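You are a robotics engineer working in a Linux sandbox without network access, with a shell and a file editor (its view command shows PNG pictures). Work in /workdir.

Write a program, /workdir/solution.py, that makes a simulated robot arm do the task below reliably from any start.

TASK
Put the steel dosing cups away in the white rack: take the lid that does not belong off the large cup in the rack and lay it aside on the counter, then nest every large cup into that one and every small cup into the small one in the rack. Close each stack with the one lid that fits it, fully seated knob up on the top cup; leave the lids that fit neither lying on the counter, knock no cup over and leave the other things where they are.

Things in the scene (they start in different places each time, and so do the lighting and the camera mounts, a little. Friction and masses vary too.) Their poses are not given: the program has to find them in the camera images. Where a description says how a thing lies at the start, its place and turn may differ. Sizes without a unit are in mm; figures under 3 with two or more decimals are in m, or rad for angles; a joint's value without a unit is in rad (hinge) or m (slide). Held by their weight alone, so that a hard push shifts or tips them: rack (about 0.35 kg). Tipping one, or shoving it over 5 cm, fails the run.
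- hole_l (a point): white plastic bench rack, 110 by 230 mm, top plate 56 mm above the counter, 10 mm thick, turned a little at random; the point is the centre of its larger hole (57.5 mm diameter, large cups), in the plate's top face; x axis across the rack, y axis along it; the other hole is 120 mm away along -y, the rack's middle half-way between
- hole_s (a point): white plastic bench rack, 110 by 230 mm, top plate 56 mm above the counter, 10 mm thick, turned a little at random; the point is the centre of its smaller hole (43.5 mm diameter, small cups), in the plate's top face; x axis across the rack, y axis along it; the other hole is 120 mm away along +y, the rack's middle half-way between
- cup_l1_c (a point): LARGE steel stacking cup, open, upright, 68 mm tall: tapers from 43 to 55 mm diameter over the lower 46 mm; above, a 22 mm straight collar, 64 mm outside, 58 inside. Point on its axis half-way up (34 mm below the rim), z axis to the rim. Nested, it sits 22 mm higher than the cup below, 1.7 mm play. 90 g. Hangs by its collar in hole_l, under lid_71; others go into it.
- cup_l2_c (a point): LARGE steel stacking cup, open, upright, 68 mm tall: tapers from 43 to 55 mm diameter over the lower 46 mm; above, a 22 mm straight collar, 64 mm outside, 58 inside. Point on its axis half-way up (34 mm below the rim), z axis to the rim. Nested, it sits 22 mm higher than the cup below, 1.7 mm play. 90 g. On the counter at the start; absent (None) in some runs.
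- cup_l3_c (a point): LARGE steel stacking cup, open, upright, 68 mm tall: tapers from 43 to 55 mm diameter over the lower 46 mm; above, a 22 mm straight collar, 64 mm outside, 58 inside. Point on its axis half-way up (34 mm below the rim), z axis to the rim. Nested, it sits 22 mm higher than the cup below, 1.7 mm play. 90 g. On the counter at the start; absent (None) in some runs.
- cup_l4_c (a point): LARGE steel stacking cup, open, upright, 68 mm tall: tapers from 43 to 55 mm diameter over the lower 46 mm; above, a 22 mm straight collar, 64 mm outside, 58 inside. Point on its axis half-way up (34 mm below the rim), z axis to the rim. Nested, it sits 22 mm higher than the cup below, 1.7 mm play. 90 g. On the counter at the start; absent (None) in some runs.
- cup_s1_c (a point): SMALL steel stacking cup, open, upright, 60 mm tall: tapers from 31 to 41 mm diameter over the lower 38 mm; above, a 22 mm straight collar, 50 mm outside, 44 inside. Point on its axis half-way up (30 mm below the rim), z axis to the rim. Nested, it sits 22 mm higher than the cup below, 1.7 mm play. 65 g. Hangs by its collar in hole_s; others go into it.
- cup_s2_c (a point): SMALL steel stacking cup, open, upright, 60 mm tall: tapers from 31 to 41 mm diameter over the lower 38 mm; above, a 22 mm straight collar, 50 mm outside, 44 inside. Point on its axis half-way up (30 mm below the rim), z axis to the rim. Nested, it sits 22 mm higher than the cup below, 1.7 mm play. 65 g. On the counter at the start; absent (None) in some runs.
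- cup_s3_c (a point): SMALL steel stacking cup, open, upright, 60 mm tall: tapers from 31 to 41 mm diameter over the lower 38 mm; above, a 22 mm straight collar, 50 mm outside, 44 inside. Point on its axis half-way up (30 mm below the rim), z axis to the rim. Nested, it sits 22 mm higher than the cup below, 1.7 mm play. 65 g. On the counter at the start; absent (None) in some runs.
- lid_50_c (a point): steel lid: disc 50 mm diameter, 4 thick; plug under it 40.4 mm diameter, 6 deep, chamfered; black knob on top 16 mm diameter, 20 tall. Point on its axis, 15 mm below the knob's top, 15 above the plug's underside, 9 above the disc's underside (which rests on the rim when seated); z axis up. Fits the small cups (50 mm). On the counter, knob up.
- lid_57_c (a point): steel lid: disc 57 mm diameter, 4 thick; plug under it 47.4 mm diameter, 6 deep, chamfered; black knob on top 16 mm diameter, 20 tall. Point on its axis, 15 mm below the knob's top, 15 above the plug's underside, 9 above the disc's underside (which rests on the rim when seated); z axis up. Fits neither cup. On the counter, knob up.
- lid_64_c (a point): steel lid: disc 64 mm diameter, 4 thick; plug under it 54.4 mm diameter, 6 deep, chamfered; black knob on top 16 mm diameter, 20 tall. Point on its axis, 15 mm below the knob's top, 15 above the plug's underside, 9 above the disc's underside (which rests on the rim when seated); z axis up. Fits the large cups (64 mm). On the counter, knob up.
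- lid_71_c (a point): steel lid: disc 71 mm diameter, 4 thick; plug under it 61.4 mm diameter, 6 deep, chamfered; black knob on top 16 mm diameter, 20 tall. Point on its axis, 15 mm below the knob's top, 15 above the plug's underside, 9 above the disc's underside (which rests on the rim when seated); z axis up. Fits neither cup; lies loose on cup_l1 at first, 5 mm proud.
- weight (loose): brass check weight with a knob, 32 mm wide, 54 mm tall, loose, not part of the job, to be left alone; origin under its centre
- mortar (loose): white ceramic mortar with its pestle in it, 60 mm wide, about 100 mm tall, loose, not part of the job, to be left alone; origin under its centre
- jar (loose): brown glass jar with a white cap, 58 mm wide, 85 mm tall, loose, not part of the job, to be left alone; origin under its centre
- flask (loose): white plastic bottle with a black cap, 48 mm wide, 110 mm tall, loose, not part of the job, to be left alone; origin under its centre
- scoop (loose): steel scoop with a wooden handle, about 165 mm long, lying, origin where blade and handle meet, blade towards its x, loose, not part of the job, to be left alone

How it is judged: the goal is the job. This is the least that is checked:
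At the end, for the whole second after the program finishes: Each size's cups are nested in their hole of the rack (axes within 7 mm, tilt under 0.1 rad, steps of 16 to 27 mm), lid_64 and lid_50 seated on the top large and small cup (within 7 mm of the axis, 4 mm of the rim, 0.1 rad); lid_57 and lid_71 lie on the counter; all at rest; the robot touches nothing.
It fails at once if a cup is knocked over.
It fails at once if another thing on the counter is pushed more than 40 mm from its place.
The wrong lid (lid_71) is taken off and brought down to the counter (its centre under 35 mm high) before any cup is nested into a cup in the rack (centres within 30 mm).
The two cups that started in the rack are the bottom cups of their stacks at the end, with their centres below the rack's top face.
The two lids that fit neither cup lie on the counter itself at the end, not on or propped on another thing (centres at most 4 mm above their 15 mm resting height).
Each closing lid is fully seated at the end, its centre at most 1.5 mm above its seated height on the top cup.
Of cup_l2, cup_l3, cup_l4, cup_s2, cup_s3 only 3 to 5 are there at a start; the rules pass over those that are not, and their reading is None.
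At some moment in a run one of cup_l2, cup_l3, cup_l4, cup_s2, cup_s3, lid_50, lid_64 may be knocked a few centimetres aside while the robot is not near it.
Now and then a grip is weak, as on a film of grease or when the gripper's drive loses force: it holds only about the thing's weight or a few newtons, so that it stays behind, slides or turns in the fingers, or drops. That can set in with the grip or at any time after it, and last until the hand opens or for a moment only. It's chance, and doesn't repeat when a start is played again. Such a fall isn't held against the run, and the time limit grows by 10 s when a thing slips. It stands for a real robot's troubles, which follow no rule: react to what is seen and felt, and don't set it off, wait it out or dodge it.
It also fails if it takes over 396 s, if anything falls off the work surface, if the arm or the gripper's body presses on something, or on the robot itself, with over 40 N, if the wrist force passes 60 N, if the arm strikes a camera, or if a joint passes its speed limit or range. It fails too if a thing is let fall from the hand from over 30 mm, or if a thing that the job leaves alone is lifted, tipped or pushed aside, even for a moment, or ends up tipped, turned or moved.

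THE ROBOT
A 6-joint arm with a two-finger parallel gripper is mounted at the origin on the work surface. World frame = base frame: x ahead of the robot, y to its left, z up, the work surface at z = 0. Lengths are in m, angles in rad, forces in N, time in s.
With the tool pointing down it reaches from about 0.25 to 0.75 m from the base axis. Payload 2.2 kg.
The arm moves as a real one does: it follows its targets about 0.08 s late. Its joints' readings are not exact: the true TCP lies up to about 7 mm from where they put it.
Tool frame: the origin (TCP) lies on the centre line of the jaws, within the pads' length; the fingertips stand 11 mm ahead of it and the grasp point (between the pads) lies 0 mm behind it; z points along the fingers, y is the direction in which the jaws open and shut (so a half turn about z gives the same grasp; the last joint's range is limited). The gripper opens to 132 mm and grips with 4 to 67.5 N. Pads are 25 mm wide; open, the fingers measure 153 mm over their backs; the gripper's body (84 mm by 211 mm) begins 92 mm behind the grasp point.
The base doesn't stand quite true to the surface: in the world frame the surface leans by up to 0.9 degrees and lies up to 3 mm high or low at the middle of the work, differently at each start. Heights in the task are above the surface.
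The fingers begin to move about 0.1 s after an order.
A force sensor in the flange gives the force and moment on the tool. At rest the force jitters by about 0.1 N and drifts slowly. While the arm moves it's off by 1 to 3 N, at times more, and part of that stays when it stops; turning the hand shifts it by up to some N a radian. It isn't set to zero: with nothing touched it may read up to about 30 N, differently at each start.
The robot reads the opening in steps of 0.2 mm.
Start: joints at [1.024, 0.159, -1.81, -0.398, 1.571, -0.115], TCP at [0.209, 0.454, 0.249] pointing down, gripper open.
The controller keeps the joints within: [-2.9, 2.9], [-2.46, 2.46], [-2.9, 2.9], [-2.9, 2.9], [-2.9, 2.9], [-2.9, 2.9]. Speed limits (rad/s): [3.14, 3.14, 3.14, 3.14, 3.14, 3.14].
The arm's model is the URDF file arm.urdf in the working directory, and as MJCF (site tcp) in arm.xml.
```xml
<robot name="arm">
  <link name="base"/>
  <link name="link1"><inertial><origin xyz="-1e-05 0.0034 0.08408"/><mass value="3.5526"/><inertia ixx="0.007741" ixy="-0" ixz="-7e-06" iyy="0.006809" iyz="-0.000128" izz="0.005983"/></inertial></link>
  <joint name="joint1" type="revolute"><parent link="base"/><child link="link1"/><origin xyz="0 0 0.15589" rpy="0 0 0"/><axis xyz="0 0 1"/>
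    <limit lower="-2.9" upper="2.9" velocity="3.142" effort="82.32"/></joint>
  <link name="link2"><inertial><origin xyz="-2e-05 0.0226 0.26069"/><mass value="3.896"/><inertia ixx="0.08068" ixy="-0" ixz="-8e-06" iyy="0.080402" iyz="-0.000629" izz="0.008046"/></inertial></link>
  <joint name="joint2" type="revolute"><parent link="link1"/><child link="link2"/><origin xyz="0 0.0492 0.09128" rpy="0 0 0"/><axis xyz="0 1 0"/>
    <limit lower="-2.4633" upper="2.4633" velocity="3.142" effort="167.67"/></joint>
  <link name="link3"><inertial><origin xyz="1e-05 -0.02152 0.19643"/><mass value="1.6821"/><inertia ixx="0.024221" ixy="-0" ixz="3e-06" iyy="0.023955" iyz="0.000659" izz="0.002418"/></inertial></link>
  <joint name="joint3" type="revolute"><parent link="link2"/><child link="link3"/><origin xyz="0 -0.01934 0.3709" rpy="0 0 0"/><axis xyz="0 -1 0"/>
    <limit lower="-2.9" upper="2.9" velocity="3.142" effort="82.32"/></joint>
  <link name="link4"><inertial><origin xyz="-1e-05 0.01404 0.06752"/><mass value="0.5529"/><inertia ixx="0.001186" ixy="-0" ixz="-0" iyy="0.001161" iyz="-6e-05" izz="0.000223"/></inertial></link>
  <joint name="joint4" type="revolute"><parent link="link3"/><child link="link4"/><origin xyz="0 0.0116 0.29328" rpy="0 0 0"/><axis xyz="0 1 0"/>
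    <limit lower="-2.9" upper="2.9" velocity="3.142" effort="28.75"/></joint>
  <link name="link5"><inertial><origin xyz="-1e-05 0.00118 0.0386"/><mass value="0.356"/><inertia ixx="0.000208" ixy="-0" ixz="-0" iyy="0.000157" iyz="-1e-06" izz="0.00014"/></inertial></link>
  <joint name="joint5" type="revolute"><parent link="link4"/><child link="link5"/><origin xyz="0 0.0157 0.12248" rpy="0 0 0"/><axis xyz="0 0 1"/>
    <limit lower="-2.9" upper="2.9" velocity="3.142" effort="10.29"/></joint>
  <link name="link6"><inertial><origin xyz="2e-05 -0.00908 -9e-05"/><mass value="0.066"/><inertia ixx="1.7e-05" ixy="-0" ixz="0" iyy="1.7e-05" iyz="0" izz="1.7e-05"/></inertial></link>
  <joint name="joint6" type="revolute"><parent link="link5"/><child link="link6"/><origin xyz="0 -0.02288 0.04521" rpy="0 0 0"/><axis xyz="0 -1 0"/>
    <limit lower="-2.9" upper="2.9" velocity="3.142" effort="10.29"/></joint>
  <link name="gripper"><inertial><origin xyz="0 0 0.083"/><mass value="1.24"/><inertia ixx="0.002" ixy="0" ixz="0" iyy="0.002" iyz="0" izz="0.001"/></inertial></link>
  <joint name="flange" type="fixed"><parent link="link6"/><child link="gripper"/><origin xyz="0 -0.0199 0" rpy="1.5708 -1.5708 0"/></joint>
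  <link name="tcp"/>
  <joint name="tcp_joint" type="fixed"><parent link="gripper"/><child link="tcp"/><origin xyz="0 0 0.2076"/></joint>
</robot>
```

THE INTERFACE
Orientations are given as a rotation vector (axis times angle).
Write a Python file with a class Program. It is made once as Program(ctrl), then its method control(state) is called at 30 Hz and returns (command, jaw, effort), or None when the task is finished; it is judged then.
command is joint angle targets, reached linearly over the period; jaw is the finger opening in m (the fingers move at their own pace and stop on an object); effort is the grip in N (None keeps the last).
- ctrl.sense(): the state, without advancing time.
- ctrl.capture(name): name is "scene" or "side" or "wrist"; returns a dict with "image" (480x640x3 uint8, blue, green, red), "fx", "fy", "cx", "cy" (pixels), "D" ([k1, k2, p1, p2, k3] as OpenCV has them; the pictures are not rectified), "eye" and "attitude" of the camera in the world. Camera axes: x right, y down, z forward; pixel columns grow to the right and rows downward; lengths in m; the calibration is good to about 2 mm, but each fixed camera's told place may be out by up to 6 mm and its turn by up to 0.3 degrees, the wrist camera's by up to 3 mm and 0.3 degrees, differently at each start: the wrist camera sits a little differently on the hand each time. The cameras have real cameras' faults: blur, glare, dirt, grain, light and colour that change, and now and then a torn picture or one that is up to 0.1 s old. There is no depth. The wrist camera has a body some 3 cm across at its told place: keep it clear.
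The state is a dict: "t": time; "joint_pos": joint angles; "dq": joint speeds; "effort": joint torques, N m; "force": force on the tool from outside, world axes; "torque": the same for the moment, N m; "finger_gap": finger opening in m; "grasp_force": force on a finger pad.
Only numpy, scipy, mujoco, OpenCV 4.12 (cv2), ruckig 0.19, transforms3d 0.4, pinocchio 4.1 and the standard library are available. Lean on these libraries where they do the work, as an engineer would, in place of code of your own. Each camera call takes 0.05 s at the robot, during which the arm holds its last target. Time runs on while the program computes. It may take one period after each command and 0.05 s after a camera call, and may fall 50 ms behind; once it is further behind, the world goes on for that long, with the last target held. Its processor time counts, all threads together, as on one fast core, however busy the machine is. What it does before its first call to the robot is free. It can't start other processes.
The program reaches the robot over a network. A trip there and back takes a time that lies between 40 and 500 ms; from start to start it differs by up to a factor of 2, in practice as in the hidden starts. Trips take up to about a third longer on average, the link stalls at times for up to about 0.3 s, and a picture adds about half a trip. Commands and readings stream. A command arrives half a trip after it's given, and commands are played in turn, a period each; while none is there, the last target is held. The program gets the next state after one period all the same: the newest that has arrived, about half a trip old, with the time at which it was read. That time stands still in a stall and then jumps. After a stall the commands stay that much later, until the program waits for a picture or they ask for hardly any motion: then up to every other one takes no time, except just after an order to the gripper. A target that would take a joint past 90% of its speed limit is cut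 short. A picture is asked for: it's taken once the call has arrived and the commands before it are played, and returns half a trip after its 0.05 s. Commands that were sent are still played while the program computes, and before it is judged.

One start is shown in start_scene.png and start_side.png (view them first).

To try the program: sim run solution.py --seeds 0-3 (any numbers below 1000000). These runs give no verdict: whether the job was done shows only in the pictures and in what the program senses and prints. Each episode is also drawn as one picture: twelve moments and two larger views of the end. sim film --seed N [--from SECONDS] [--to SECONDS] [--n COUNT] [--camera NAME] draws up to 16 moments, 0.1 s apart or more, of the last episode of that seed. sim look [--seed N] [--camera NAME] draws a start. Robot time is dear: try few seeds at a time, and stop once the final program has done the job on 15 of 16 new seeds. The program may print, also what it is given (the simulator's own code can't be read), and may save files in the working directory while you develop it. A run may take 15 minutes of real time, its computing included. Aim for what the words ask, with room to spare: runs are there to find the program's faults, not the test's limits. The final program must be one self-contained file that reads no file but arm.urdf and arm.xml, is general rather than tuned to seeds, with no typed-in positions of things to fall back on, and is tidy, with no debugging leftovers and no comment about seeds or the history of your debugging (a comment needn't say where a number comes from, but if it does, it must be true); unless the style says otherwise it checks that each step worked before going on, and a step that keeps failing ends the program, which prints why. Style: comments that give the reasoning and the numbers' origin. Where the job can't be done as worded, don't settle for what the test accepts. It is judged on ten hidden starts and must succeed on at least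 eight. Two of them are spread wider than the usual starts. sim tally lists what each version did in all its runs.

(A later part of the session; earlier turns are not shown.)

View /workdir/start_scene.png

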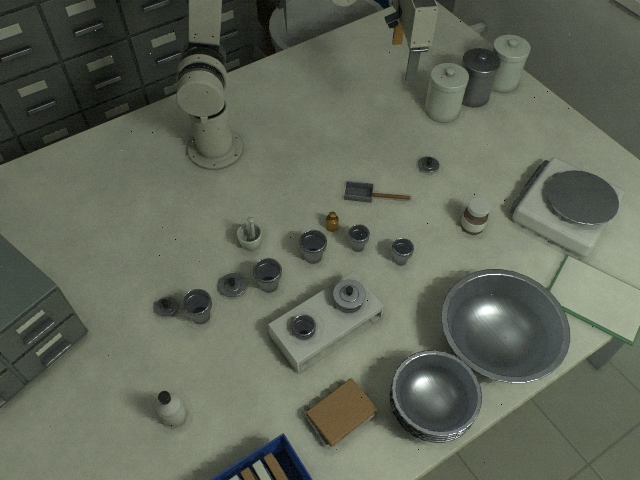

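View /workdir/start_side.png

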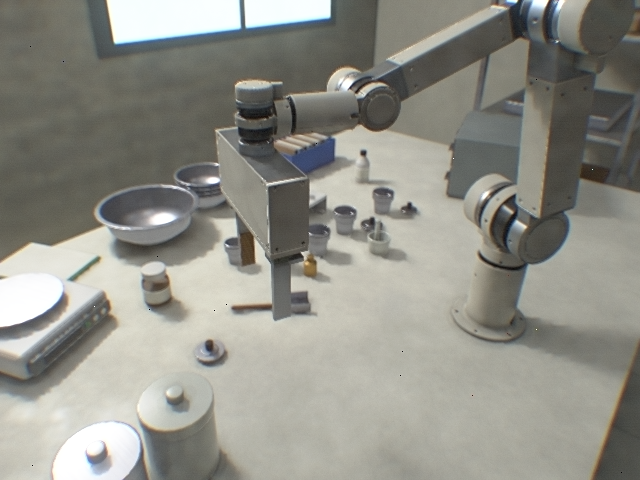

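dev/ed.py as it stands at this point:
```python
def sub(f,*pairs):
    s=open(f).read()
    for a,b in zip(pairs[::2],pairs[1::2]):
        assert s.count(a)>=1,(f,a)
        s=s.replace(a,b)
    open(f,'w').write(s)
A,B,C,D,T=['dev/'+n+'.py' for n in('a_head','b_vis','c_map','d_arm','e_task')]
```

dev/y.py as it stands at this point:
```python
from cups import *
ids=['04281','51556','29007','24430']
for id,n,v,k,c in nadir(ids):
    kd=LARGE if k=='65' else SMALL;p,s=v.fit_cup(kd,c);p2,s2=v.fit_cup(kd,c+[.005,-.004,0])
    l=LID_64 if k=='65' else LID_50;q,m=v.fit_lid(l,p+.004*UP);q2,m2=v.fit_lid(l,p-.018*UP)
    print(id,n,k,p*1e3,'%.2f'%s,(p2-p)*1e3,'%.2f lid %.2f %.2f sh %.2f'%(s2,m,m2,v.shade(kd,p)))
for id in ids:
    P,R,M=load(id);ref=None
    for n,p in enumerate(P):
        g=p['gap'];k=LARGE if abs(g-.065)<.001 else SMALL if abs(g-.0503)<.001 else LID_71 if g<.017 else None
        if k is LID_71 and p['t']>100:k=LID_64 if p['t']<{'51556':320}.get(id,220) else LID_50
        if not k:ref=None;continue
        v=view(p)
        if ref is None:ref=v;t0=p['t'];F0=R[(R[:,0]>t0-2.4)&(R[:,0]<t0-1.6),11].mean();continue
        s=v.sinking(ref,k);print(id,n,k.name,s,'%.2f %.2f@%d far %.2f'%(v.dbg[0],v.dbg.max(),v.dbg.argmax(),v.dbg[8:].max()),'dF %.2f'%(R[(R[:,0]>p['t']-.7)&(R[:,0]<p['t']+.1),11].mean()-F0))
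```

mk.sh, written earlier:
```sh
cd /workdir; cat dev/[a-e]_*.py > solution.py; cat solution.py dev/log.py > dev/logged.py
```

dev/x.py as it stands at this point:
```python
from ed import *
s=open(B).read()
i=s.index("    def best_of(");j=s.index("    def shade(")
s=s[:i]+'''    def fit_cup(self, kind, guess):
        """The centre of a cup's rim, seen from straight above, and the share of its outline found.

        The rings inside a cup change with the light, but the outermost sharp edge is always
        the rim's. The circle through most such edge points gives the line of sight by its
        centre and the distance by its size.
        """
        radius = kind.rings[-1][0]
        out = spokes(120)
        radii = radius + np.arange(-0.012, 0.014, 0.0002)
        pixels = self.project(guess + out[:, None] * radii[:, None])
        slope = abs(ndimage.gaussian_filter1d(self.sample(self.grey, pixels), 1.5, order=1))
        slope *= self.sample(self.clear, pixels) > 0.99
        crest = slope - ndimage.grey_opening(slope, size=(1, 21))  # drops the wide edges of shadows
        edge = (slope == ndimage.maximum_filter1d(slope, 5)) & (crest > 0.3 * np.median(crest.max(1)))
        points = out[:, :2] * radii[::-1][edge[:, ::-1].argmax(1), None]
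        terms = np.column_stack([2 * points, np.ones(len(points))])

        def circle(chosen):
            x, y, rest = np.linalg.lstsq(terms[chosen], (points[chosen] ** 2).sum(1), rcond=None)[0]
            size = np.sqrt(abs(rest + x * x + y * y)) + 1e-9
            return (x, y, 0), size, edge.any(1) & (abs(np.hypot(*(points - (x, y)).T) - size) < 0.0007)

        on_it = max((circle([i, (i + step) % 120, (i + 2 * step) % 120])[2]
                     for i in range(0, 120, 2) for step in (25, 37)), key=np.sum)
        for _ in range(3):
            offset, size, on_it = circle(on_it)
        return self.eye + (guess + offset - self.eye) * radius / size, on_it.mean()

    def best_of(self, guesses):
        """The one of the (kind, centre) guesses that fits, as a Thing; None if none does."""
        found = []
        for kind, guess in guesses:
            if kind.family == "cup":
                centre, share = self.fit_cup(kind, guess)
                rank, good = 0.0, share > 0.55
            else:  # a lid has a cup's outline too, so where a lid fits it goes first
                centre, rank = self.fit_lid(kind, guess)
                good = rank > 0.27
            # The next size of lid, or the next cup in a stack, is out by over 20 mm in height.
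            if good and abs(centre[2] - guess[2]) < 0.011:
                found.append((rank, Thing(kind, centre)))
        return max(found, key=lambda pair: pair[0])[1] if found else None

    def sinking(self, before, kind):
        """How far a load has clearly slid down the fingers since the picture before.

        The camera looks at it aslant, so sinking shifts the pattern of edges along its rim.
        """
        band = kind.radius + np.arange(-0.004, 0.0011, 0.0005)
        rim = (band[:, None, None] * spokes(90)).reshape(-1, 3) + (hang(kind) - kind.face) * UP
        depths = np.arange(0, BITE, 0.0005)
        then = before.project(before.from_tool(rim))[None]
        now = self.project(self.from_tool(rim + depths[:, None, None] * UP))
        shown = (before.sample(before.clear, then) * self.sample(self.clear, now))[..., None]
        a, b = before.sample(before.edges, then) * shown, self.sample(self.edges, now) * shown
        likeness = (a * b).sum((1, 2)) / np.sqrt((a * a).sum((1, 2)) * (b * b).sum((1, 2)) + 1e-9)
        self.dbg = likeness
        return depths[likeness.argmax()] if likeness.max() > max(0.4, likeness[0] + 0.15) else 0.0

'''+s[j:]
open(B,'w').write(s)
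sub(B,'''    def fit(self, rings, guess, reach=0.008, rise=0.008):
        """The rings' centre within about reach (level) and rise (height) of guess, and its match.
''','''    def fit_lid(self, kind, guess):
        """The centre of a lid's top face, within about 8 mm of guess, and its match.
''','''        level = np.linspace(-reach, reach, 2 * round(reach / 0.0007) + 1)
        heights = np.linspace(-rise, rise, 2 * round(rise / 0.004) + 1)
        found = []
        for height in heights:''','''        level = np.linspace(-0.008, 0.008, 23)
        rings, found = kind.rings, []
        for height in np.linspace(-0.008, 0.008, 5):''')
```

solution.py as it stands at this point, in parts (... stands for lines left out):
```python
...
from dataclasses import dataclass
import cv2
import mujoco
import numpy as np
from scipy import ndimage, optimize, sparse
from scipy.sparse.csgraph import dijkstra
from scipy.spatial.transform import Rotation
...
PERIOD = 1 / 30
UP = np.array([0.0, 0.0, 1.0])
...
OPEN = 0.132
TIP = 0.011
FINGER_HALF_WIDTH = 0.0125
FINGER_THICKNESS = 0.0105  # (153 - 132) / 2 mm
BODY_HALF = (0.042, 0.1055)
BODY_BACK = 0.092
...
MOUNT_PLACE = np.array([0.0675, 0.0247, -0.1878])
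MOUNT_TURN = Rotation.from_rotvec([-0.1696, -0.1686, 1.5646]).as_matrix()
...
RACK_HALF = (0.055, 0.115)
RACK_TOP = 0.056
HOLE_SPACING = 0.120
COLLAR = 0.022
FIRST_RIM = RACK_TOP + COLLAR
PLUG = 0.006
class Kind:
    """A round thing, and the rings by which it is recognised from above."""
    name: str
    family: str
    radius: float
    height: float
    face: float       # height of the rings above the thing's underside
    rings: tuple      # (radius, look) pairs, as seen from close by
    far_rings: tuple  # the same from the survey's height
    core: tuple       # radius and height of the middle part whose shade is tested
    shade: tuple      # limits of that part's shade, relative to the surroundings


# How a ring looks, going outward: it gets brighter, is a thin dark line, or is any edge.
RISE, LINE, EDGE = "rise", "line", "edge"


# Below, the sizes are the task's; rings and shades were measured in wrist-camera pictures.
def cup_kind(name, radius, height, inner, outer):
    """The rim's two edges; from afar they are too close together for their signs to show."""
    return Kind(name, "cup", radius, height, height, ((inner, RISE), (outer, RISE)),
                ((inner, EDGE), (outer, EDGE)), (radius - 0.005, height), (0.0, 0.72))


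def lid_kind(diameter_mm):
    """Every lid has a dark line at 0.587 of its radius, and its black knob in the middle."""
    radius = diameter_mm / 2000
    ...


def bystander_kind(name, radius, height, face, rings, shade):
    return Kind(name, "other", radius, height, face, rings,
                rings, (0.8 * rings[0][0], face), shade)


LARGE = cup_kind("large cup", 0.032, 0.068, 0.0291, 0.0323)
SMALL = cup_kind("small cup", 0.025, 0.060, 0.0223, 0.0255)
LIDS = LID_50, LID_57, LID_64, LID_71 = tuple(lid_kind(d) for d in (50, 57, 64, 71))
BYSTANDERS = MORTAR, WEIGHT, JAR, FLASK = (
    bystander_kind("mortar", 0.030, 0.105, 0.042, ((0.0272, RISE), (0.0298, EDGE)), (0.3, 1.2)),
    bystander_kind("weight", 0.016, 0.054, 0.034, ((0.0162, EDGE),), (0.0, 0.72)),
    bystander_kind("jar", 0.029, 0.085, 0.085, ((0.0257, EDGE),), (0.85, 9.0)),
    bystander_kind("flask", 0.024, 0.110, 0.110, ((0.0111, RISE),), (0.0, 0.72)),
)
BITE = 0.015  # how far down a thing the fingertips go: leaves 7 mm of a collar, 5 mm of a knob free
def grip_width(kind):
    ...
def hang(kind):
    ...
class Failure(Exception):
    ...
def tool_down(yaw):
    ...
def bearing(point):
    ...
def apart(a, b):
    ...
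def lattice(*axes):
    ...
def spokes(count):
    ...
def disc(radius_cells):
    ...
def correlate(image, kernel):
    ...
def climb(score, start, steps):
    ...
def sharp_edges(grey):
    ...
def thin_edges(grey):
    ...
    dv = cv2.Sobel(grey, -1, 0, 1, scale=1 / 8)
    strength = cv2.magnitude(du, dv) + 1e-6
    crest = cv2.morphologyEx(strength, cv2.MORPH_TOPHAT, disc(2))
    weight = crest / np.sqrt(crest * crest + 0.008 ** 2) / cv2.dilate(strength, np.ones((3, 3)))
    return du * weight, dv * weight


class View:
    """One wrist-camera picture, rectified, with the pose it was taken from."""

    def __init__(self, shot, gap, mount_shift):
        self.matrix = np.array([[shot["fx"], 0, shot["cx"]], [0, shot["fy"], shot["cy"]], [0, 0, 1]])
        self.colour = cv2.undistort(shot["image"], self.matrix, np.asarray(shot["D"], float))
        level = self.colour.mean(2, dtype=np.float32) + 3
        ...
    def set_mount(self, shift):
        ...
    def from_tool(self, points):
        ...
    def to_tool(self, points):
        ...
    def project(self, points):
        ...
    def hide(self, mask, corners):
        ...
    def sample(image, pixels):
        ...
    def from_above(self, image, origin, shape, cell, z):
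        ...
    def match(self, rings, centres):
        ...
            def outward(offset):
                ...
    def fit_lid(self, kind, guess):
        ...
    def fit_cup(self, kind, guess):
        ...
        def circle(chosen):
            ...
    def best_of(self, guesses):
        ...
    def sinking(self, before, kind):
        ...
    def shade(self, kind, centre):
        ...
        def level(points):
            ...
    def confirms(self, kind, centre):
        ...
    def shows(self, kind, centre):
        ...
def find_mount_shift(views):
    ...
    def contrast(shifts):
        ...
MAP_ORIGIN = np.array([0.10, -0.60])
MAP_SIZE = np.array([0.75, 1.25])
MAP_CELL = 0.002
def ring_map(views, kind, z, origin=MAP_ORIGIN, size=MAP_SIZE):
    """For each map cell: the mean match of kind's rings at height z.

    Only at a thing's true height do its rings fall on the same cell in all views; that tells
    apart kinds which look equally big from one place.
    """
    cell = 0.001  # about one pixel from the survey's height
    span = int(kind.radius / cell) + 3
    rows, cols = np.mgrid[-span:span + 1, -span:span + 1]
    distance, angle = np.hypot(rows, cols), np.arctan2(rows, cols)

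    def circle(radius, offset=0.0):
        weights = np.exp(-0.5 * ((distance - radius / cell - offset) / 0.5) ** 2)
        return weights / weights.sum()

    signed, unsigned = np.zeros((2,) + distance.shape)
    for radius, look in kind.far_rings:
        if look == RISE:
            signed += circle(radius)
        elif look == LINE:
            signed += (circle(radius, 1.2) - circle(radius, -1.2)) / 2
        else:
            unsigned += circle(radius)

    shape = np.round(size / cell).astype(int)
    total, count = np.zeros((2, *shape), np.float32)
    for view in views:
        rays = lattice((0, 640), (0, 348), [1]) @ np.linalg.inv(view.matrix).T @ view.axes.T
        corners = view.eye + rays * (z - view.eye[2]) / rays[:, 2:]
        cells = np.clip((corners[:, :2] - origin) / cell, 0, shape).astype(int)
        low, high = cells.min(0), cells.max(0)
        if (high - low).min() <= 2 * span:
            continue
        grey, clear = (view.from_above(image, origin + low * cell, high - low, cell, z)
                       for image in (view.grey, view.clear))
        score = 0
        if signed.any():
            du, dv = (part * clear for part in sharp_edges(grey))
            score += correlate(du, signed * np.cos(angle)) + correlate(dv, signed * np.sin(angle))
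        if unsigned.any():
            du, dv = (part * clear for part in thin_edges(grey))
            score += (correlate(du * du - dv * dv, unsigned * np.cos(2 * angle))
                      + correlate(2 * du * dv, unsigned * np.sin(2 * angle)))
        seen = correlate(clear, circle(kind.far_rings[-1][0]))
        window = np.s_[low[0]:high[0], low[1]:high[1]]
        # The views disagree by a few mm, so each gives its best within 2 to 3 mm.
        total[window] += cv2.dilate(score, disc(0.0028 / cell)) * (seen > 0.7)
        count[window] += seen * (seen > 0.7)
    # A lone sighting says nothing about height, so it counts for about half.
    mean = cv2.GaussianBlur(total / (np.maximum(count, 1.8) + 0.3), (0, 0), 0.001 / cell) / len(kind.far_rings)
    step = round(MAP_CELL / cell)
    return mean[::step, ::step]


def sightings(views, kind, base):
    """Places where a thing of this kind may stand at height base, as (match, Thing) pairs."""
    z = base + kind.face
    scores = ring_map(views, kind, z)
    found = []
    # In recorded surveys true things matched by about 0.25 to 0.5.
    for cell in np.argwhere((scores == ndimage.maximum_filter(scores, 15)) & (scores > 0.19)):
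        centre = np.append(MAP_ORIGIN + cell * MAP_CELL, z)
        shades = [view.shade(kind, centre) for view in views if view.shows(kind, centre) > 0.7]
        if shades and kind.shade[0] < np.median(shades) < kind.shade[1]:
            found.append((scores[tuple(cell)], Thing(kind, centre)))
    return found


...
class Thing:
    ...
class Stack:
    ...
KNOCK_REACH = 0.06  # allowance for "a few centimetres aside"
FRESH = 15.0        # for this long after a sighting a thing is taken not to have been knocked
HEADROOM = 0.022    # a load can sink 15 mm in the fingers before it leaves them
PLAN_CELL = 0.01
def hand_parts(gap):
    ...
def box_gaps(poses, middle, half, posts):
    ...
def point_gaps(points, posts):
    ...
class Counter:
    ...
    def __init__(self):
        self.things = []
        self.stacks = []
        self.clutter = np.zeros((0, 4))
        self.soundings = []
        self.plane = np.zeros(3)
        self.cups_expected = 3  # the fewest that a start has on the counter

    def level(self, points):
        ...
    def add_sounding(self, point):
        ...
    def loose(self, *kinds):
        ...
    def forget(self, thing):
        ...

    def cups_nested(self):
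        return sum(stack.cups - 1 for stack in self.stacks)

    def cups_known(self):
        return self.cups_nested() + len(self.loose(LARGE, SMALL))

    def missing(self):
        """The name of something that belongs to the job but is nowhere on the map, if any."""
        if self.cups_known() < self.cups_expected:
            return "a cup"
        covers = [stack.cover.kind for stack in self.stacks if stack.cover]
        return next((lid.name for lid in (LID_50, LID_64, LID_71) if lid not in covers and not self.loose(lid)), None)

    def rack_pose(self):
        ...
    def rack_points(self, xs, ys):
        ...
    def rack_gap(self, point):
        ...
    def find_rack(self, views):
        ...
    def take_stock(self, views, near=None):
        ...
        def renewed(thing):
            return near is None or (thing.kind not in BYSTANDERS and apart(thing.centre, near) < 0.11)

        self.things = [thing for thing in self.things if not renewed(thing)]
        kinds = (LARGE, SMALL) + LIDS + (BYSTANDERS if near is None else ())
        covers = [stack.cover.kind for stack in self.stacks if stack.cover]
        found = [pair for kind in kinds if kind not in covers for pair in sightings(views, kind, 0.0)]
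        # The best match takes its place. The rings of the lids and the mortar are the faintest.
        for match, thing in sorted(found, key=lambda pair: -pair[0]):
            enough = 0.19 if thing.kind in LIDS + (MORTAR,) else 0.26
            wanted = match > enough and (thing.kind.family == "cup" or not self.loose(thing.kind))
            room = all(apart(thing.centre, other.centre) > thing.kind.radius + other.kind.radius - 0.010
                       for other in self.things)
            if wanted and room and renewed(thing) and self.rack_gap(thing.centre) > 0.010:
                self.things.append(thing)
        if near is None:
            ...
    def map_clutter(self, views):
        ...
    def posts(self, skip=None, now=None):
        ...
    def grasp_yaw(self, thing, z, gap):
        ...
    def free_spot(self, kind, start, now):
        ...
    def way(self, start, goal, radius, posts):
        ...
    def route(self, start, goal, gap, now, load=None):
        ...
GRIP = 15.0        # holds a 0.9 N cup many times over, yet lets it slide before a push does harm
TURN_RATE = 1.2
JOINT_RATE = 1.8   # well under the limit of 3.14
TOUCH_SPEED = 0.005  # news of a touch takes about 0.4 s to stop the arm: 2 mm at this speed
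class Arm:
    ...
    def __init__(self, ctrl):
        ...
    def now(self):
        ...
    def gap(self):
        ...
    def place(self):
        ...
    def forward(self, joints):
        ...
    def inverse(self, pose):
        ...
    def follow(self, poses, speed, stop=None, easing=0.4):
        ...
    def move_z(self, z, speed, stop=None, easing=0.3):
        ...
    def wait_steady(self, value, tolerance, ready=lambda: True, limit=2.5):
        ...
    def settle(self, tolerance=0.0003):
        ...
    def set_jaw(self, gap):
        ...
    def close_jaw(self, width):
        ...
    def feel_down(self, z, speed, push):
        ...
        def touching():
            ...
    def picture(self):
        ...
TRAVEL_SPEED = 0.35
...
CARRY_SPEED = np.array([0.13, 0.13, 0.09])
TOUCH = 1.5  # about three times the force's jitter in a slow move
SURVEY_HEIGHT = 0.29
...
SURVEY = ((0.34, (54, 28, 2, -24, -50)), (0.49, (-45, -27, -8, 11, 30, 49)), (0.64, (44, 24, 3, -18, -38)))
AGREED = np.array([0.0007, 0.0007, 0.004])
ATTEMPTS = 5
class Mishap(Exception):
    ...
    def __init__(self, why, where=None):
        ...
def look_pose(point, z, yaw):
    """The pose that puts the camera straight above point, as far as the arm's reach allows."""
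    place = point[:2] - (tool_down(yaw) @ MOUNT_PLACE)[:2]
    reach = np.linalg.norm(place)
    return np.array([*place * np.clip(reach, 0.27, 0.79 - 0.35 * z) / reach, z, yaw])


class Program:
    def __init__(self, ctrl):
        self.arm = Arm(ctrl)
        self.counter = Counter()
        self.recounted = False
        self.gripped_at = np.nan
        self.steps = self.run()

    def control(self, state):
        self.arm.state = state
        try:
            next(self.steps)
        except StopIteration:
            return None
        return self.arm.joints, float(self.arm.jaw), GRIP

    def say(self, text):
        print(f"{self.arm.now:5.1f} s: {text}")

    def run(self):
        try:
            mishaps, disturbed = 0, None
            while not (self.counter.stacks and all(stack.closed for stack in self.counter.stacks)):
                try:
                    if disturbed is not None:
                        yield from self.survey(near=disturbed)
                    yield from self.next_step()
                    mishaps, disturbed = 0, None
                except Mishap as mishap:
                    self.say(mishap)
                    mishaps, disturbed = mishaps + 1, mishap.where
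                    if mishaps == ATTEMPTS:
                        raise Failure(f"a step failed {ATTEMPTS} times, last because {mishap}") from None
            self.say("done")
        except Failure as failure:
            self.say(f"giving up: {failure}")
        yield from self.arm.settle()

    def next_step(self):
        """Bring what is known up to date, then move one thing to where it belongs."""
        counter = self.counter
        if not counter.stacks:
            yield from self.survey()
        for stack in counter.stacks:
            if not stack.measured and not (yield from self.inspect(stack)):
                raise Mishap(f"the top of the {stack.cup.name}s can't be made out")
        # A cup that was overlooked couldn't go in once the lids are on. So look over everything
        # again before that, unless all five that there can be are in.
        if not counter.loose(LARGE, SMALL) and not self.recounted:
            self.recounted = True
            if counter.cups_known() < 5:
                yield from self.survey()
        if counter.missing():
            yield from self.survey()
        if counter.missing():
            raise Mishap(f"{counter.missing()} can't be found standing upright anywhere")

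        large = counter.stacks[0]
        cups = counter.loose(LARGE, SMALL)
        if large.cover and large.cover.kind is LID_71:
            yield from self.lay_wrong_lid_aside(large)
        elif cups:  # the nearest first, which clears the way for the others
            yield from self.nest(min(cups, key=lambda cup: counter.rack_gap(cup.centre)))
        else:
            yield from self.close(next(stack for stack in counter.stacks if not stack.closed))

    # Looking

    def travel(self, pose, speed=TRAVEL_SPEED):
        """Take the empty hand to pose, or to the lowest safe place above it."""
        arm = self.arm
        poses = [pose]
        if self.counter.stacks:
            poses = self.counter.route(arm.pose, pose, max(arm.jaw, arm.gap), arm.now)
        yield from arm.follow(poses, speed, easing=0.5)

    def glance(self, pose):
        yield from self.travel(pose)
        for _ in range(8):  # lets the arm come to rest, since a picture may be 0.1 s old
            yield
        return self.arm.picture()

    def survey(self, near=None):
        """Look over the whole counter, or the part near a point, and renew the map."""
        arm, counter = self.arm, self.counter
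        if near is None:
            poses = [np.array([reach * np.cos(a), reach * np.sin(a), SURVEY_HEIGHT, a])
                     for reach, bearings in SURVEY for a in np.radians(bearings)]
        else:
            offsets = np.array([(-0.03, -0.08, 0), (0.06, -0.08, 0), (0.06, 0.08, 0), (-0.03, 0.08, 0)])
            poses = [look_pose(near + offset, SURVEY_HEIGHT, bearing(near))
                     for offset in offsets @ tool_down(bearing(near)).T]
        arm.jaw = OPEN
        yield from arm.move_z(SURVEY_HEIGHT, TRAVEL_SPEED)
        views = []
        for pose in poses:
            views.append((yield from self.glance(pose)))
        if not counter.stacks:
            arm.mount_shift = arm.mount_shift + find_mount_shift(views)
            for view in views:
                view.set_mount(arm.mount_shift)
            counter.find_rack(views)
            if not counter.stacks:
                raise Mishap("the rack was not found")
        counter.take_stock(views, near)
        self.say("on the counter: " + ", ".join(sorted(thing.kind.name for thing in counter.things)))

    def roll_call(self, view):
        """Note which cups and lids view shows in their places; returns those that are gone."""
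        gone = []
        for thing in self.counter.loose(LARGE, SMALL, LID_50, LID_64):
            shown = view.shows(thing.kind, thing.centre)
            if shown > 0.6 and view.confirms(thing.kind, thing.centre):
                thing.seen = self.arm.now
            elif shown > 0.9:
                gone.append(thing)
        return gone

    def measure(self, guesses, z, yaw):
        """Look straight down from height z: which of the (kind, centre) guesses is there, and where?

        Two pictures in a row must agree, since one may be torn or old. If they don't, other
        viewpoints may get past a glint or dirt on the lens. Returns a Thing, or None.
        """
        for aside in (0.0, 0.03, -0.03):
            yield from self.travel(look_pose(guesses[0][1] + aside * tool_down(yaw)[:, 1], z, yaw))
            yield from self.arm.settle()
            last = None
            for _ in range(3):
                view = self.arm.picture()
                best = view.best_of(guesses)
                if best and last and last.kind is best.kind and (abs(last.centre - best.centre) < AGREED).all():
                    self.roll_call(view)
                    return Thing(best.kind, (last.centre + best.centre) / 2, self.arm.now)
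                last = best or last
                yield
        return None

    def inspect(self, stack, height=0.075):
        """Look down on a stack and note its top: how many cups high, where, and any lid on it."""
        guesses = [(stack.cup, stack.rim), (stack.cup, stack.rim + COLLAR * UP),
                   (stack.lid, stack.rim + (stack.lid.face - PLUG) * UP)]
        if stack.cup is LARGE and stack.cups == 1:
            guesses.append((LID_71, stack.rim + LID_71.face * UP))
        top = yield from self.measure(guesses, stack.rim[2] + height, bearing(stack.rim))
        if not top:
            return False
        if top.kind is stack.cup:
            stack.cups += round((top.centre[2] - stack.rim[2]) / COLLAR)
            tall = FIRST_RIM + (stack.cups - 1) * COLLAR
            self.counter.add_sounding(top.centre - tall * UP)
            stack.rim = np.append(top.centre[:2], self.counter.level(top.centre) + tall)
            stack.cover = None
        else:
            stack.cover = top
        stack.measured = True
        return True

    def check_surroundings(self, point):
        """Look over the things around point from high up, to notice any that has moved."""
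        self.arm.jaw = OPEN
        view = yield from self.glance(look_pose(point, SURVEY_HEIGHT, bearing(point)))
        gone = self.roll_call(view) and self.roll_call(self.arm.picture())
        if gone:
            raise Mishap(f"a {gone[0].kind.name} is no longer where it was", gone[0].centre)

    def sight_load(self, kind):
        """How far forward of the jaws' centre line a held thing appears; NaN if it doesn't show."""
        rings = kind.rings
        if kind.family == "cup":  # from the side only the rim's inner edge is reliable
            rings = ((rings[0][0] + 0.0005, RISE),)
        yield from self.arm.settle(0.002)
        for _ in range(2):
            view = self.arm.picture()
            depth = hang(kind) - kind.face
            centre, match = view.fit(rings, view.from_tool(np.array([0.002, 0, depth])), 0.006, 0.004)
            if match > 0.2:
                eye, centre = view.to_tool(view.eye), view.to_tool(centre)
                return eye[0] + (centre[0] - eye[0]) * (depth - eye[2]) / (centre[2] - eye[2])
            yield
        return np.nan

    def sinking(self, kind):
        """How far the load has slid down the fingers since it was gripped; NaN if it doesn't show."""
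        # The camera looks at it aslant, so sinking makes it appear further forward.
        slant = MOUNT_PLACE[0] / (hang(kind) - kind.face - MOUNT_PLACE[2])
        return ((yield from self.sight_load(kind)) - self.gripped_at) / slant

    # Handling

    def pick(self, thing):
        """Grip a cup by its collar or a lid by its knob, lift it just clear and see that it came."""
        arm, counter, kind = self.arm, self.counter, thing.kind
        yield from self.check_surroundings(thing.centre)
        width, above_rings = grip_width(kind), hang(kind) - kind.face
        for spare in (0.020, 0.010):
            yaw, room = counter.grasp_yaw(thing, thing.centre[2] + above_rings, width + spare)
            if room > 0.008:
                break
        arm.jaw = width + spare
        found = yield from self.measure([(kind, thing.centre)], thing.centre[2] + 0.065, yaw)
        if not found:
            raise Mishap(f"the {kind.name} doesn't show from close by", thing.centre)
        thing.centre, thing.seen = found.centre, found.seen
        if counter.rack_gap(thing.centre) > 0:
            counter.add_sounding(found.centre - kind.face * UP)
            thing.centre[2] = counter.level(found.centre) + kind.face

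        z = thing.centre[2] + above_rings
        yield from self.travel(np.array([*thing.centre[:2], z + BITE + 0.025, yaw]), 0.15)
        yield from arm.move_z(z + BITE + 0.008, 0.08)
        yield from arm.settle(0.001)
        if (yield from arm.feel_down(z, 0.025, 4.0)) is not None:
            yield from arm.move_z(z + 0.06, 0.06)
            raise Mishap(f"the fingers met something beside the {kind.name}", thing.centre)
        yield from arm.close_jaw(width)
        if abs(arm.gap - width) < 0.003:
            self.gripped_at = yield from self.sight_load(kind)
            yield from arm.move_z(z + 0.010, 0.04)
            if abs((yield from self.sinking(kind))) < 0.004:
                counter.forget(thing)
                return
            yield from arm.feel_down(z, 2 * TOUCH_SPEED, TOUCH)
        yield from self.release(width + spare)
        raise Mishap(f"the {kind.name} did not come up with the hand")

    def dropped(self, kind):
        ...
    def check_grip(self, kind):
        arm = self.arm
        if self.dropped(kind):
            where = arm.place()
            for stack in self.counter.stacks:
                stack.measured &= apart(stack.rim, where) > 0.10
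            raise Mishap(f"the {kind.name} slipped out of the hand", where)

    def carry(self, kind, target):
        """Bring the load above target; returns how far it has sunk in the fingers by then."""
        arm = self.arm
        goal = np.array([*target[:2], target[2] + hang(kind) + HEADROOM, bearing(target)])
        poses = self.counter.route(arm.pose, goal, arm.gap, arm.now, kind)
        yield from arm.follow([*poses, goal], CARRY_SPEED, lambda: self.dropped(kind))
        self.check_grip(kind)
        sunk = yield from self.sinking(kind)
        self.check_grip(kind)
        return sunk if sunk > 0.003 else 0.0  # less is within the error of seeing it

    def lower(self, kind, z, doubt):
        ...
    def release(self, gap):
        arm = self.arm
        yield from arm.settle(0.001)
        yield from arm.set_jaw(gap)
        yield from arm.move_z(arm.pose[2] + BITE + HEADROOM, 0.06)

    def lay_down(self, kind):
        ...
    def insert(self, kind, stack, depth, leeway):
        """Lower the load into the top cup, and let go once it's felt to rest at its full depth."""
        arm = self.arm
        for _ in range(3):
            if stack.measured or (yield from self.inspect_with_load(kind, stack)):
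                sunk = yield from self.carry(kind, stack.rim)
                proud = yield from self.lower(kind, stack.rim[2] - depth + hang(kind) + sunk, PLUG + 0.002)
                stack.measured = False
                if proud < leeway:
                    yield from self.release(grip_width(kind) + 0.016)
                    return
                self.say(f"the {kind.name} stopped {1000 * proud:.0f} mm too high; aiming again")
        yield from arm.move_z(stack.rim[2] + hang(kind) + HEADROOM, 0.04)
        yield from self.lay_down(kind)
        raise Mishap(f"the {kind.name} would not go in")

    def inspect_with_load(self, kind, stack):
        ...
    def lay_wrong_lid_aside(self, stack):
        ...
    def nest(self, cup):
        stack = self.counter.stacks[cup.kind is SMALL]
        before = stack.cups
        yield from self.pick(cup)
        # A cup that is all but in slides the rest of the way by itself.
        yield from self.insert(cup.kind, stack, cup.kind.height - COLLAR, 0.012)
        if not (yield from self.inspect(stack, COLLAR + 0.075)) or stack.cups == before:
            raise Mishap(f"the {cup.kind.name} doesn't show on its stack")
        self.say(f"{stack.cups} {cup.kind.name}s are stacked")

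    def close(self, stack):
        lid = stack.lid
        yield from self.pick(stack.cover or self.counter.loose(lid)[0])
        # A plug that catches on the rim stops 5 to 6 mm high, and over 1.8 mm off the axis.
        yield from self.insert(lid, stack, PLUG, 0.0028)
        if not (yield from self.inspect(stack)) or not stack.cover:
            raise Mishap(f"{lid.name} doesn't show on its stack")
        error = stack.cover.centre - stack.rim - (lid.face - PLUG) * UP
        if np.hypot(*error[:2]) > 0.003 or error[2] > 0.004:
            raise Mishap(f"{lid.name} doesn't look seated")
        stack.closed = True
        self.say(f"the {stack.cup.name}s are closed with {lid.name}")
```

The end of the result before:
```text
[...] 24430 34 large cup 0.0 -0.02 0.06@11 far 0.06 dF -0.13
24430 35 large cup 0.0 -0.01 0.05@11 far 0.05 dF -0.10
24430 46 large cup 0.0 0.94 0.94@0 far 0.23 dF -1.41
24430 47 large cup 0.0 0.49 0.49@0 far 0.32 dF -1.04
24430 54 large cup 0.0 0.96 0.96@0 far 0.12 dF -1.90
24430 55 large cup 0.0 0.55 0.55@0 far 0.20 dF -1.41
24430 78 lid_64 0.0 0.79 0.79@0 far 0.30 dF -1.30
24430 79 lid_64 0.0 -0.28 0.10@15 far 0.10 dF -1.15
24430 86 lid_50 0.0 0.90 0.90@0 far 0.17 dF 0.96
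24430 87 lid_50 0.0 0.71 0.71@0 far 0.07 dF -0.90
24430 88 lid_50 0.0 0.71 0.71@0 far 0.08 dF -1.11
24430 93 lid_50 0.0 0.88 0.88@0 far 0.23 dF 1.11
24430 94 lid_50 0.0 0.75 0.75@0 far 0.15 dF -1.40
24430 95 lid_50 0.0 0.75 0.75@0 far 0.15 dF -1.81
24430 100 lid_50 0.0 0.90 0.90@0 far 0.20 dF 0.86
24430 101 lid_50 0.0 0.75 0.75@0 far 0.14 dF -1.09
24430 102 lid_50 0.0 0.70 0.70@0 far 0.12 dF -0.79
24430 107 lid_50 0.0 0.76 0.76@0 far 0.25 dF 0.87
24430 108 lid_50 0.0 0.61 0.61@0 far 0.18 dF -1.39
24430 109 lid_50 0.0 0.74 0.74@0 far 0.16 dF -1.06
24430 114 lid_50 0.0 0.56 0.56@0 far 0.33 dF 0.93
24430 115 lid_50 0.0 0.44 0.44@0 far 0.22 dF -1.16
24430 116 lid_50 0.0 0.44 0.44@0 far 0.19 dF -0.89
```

```bash
cd /workdir; cat > dev/x.py <<'E'
from ed import *
s=open(B).read()
i=s.index("        points = out[:, :2] * radii[::-1]");j=s.index("    def best_of(")
s=s[:i]+'''
        def outermost(edges):
            return out[:, :2] * np.where(edges, radii, 0).max(1, keepdims=True)

        points = outermost(edge)
        offset, size, on_it = max((fit_circle(points, (i + step * np.arange(3)) % 120)
                                   for i in range(0, 120, 2) for step in (25, 37)), key=lambda c: c[2].sum())
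        share = on_it.mean()
        # Where a shadow's edge lay further out, the rim's own edge now joins in.
        for _ in range(4):
            points = outermost(edge & (radii < (size + 0.001 + out @ offset)[:, None]))
            near = abs(np.linalg.norm(points - offset[:2], axis=1) - size) < 0.001
            offset, size, _ = fit_circle(points, near)
        return self.eye + (guess + offset - self.eye) * radius / size, share

'''+s[j:]
open(B,'w').write(s)
sub(B,"        self.dbg = likeness\n","","max(0.4, likeness","max(0.5, likeness","share > 0.55","share > 0.45","radius = kind.rings[-1][0]","radius = kind.radius + 0.0002  # the edge was measured to show this much outside",
"class View:",'''def fit_circle(points, chosen):
    """The circle through the chosen points: centre, radius, and which of all points lie on it."""
    terms = np.column_stack([2 * points, np.ones(len(points))])
    x, y, rest = np.linalg.lstsq(terms[chosen], (points[chosen] ** 2).sum(1), rcond=None)[0]
    radius = np.sqrt(abs(rest + x * x + y * y)) + 1e-9
    on_it = points.any(1) & (abs(np.linalg.norm(points - (x, y), axis=1) - radius) < 0.0007)  # a pixel
    return np.array([x, y, 0.0]), radius, on_it


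class View:''',"kind.far_rings","kind.rings","scores > 0.19","scores > 0.15")
sub(A,"    far_rings: tuple  # the same from the survey's height\n",""," pairs, as seen from close by"," pairs",
'''def cup_kind(name, radius, height, inner, outer):
    """The rim's two edges; from afar they are too close together for their signs to show."""
    return Kind(name, "cup", radius, height, height, ((inner, RISE), (outer, RISE)),
                ((inner, EDGE), (outer, EDGE)), (radius - 0.005, height), (0.0, 0.72))''','''def cup_kind(name, radius, height):
    """A cup shows the two edges of its rim, and is dark inside."""
    rings = ((radius - 0.0028, EDGE), (radius + 0.0004, EDGE))
    return Kind(name, "cup", radius, height, height, rings, (radius - 0.005, height), (0.0, 0.82))''',
", 0.0291, 0.0323","",", 0.0223, 0.0255","","rings,\n                rings, ","rings, ")
sub(C,'''            if wanted and room and renewed(thing) and self.rack_gap(thing.centre) > 0.010:
                self.things.append(thing)
''','''            if room and renewed(thing) and self.rack_gap(thing.centre) > 0.010:
                if wanted:
                    self.things.append(thing)
                elif near is None and thing.kind.family == "cup" and len(self.doubts) < 2:
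                    self.doubts.append(thing.centre)  # perhaps a cup that was knocked between two views
''',"        self.soundings = []\n","        self.doubts = []  # places that need a second look\n        self.soundings = []\n",
'''    def missing(self):''','''    def refind(self, stack, view):
        """Find the top of a stack again, in case the rack has been shoved."""
        kind, z = (stack.cover.kind, stack.cover.centre[2]) if stack.cover else (stack.cup, stack.rim[2])
        origin = stack.rim[:2] - 0.08
        scores = ring_map([view], kind, z, origin, np.array([0.16, 0.16]))
        if scores.max() > 0.12:
            stack.rim[:2] = origin + MAP_CELL * np.array(np.unravel_index(scores.argmax(), scores.shape))

    def missing(self):''')
s=open(T).read()
i=s.index("        for stack in counter.stacks:\n            if not stack.measured");j=s.index("        if counter.missing():\n            yield")
s=s[:i]+'''        while counter.doubts:
            yield from self.survey(near=counter.doubts.pop())
        for stack in counter.stacks:  # what slipped out of the hand may have landed on a stack
            if counter.missing() and not stack.closed:
                yield from self.take_aim(stack)
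'''+s[j:]
i=s.index("        guesses = [(stack.cup, stack.rim)");j=s.index("        top = yield from self.measure(guesses")
s=s[:i]+'''        guesses = [(stack.cup, stack.rim), (stack.cup, stack.rim + COLLAR * UP)]
        for lid, rise in ((stack.lid, stack.lid.face - PLUG), (LID_71, LID_71.face)):
            if lid is not self.load and not self.counter.loose(lid):
                guesses.append((lid, stack.rim + rise * UP))
'''+s[j:]
open(T,'w').write(s)
sub(T,"        self.recounted = False\n        self.gripped_at = np.nan\n","        self.load = None       # the kind of thing in the hand\n        self.grip_view = None  # how it looked when it was gripped\n",
"    def check_surroundings(",'''    def take_aim(self, stack):
        """Make sure that the top of a stack is exactly known, before the hand takes a load."""
        if not stack.measured and not (yield from self.inspect(stack)):
            view = yield from self.glance(look_pose(stack.rim, SURVEY_HEIGHT, bearing(stack.rim)))
            self.counter.refind(stack, view)
            raise Mishap(f"the top of the {stack.cup.name}s can't be made out")

    def check_surroundings(''',
"self.gripped_at = yield from self.sight_load(kind)","self.grip_view = arm.picture()","if abs((yield from self.sinking(kind))) < 0.004:\n                counter.forget(thing)\n","if (yield from self.sinking(kind)) < 0.002 and not self.dropped(kind):\n                counter.forget(thing)\n                self.load = kind\n",
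"        return sunk if sunk > 0.003 else 0.0  # less is within the error of seeing it","        return sunk",
"            where = arm.place()\n","            self.load, where = None, arm.place()\n",
"        yield from arm.set_jaw(gap)\n","        yield from arm.set_jaw(gap)\n        self.load = None\n",
"                stack.measured = False\n","                for touched in self.counter.stacks:  # the rack may have shifted a little\n                    touched.measured = False\n",
"        before = stack.cups\n","        yield from self.take_aim(stack)\n        before = stack.cups\n",
"        lid = stack.lid\n","        lid = stack.lid\n        yield from self.take_aim(stack)\n",
"# A cup that is all but in slides the rest of the way by itself.","# A cup that is all but in, or has sunk unseen in the fingers, can be let go.","COLLAR, 0.012)","COLLAR, BITE)")
s=open(T).read()
i=s.index("    def sight_load");j=s.index("    # Handling")
s=s[:i]+'''    def sinking(self, kind):
        yield from self.arm.settle(0.001)
        return self.arm.picture().sinking(self.grip_view, kind)

'''+s[j:]
open(T,'w').write(s)
s=open('dev/log.py').read()
i=s.index("_fit=");j=s.index("_cf=")
s=s[:i]+'''def wf(n):
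    _fit=getattr(View,n)
    def _f(s,kind,guess):
        r=_fit(s,kind,guess)
        if abs(r[0][2]-guess[2])<.016:note('   fit #%d'%s.n,kind.name,'d',(r[0]-guess)*1e3,'tool',s.to_tool(r[0])*1e3,'m %.2f'%r[1])
        return r
    setattr(View,n,_f)
wf('fit_cup');wf('fit_lid')
'''+s[j:]
open('dev/log.py','w').write(s)
E
python3 dev/x.py && sh dev/mk.sh && sed -i '/^for id in ids:/,$d' dev/y.py && python3 dev/y.py | cut -c1-70 | awk 'NR%3==0' && mkdir -p old && mv runs/* old/ && time sim run dev/logged.py --seeds 5-8
```

```text
Traceback (most recent call last):
  File "/workdir/dev/x.py", line 21, in <module>
    sub(B,"        self.dbg = likeness\n","","max(0.4, likeness","max(0.5, likeness","share > 0.55","share > 0.45","radius = kind.rings[-1][0]","radius = kind.radius + 0.0002  # the edge was measured to show this much outside",
    ~~~^^^^^^^^^^^^^^^^^^^^^^^^^^^^^^^^^^^^^^^^^^^^^^^^^^^^^^^^^^^^^^^^^^^^^^^^^^^^^^^^^^^^^^^^^^^^^^^^^^^^^^^^^^^^^^^^^^^^^^^^^^^^^^^^^^^^^^^^^^^^^^^^^^^^^^^^^^^^^^^^^^^^^^^^^^^^^^^^^^^^^^^^^^^^^^^^^^^^^^^^^^^^^^^^^^^^^^^^^^^^
  File "/workdir/dev/ed.py", line 4, in sub
    assert s.count(a)>=1,(f,a)
           ^^^^^^^^^^^^^
AssertionError: ('dev/b_vis.py', 'scores > 0.19')
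```

```bash
cd /workdir; python3 - <<'E'
s=open('dev/x.py').read()
s="from ed import *\n"+s[s.index('sub(B,"        self.dbg'):].replace(',"scores > 0.19","scores > 0.15")',')\nsub(C,"scores > 0.19","scores > 0.16")')
open('dev/x.py','w').write(s)
E
python3 dev/x.py && sh dev/mk.sh && sed -i '/^for id in ids:/,$d' dev/y.py && python3 dev/y.py | cut -c1-70 | awk 'NR%3==0' && mkdir -p old && mv runs/* old/ && time sim run dev/logged.py --seeds 5-8
```

```text
04281 26 65 [661.2 -15.3  77. ] 0.64 [-0.  -0.1  0.1] 0.62 lid 0.18 0.
04281 36 51 [ 592.9 -271.3   57. ] 0.95 [-0.  -0.  -0.2] 0.96 lid 0.25
04281 43 51 [ 433.4 -124.8   52.8] 0.87 [ 0.  -0.  -0.4] 0.85 lid 0.27
04281 49 51 [ 667.7 -136.1  117.7] 0.80 [-0.1 -0.1  0.9] 0.78 lid 0.23
04281 56 65 [661.3 -14.9  96.2] 0.82 [ 0.  -0.4  1. ] 0.79 lid 0.20 0.
51556 16 51 [642.2 -71.1  73.8] 0.67 [-0.5 -1.   5.8] 0.65 lid 0.23 0.
51556 27 65 [660.8  47.6  73.8] 0.57 [-0.   0.  -0.1] 0.57 lid 0.18 0.
51556 40 51 [643.1 -71.   93.6] 0.78 [0.  0.  0.1] 0.79 lid 0.19 0.20 
51556 44 65 [ 501.2 -245.6   59.7] 0.80 [0.  0.  0.2] 0.83 lid 0.20 0.
51556 51 65 [408.3 190.1  60.5] 0.83 [0.1 0.1 0.3] 0.83 lid 0.00 0.31 
51556 57 65 [658.9  50.8  95.7] 0.87 [0.  0.  0.1] 0.85 lid 0.18 0.21 
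51556 63 65 [609.3 280.5  65. ] 0.84 [0.  0.  0.2] 0.82 lid 0.19 0.17 
51556 66 65 [648.   52.4  95.7] 0.85 [ 0.1 -0.  -0.1] 0.87 lid 0.08 0.
51556 69 65 [648.   52.9  96.3] 0.58 [-0.4 -1.4  2.7] 0.61 lid 0.07 0.
51556 76 65 [648.5  52.2 120.2] 0.72 [-0.1 -0.   0.2] 0.80 lid 0.20 0.
51556 80 65 [ 568.3 -343.2   64.1] 0.83 [0. 0. 0.] 0.81 lid 0.18 0.19 
51556 86 65 [649.1  52.7 142.6] 0.68 [ 0.   0.1 -0. ] 0.78 lid 0.18 0.
51556 119 51 [636.2 -67.2  93.3] 0.70 [ 0.  -0.1  0.2] 0.69 lid 0.20 0
51556 123 51 [636.6 -67.7 102.7] 0.60 [ 0.3  0.7 -2.2] 0.65 lid 0.38 0
29007 26 65 [547.6  -7.9  77.6] 0.68 [-0.   0.   0.1] 0.64 lid 0.18 0.
29007 30 51 [441.5 107.1  60.6] 0.94 [ 0.1  0.  -0.6] 0.98 lid 0.25 0.
29007 37 51 [ 545.  -357.1   61.3] 0.89 [-0.1  0.  -0.1] 0.89 lid 0.19
29007 43 51 [ 556.1 -128.2  123.2] 0.99 [ 0.   0.  -0.1] 0.97 lid 0.19
29007 50 65 [546.5  -7.6  99.3] 0.82 [0. 0. 0.] 0.86 lid 0.10 0.18 sh 
24430 17 51 [531.  -85.8  75.3] 0.67 [-0.  -0.1  0.1] 0.68 lid 0.13 0.
24430 29 51 [ 590.9 -232.5   55.2] 0.99 [-0.  -0.  -0.1] 0.97 lid 0.17
24430 35 51 [532.2 -86.   96.8] 0.92 [-0.   0.  -0.1] 0.91 lid 0.19 0.
24430 48 65 [552.6  32.4  96.7] 0.84 [-0.  -0.1  0.4] 0.74 lid 0.14 0.
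24430 52 65 [519.7 354.2  66.7] 0.78 [-0.1  0.   0.1] 0.81 lid 0.21 0.
seed 5: ran (265.57 s, 18.43 s of it while the program computed)
  peaks (forces smoothed over 0.04 s; joint_speed as a share of its limit): {'wrist_N': 13.39, 'joint_speed': 0.48}
  printed:
    log 24430
     26.2 s: on the counter: flask, jar, large cup, large cup, lid_50, lid_57, lid_64, mortar, small cup, weight
     62.5 s: the wrong lid lies on the counter
     89.8 s: 2 small cups are stacked
     97.0 s: a lid_64 is no longer where it was
    103.1 s: on the counter: flask, jar, large cup, large cup, lid_50, lid_57, lid_64, lid_71, mortar, weight
    129.9 s: 2 large cups are stacked
    157.1 s: 3 large cups are stacked
    167.2 s: the fingers met something beside the lid_64
    174.5 s: on the counter: flask, jar, lid_50, lid_57, lid_64, lid_71, mortar, weight
    191.9 s: the lid_64 did not come up with the hand
    202.8 s: the fingers met something beside the lid_64
    210.0 s: on the counter: flask, jar, lid_50, lid_57, lid_64, lid_71, mortar, weight
    236.3 s: the large cups are closed with lid_64
    263.9 s: the small cups are closed with lid_50
    263.9 s: done
seed 6: ran (239.77 s, 15.22 s of it while the program computed)
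  peaks (forces smoothed over 0.04 s; joint_speed as a share of its limit): {'wrist_N': 12.77, 'joint_speed': 0.56}
  printed:
    log 56310
     28.9 s: on the counter: flask, jar, large cup, lid_50, lid_57, lid_64, mortar, small cup, small cup, weight
     67.6 s: the wrong lid lies on the counter
     73.8 s: a large cup is no longer where it was
     80.6 s: on the counter: flask, jar, large cup, lid_50, lid_57, lid_64, lid_71, mortar, small cup, small cup, weight
    109.1 s: 2 small cups are stacked
    138.9 s: 2 large cups are stacked
    174.9 s: 3 small cups are stacked
    207.3 s: the large cups are closed with lid_64
    237.9 s: the small cups are closed with lid_50
    237.9 s: done
seed 7: ran (235.08 s, 15.4 s of it while the program computed)
  peaks (forces smoothed over 0.04 s; joint_speed as a share of its limit): {'wrist_N': 24.36, 'joint_speed': 0.46}
  printed:
    log 30549
     28.7 s: on the counter: flask, jar, large cup, large cup, lid_50, lid_57, lid_64, mortar, small cup, weight
     67.6 s: the wrong lid lies on the counter
     98.4 s: 2 large cups are stacked
    128.9 s: 3 large cups are stacked
    134.6 s: a small cup is no longer where it was
    141.3 s: on the counter: flask, jar, lid_50, lid_57, lid_64, lid_71, mortar, small cup, weight
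    172.9 s: 2 small cups are stacked
    203.6 s: the large cups are closed with lid_64
    233.2 s: the small cups are closed with lid_50
    233.2 s: done
seed 8: ran (286.11 s, 16.62 s of it while the program computed)
  peaks (forces smoothed over 0.04 s; joint_speed as a share of its limit): {'wrist_N': 16.93, 'joint_speed': 0.48}
  printed:
    log 02497
     27.4 s: on the counter: flask, jar, large cup, large cup, lid_50, lid_57, lid_64, mortar, small cup, small cup, weight
     41.5 s: a lid_50 is no longer where it was
     48.0 s: on the counter: flask, jar, large cup, large cup, lid_50, lid_57, lid_64, mortar, small cup, small cup, weight
     75.3 s: the wrong lid lies on the counter
    104.6 s: 2 small cups are stacked
    133.0 s: 3 small cups are stacked
    164.7 s: 2 large cups are stacked
    192.3 s: 3 large cups are stacked
    218.0 s: the large cups are closed with lid_64
    237.1 s: the lid_50 did not come up with the hand
    249.6 s: the lid_50 doesn't show from close by
    257.0 s: on the counter: flask, jar, lid_50, lid_57, lid_71, mortar, weight
    284.3 s: the small cups are closed with lid_50
    284.3 s: done
seed 5 drawn, picture: /workdir/pics/film_17_5.png
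seed 6 drawn, picture: /workdir/pics/film_17_6.png
seed 7 drawn, picture: /workdir/pics/film_17_7.png
seed 8 drawn, picture: /workdir/pics/film_17_8.png
4 run

real	11m47.969s
user	0m0.027s
sys	0m0.009s
```

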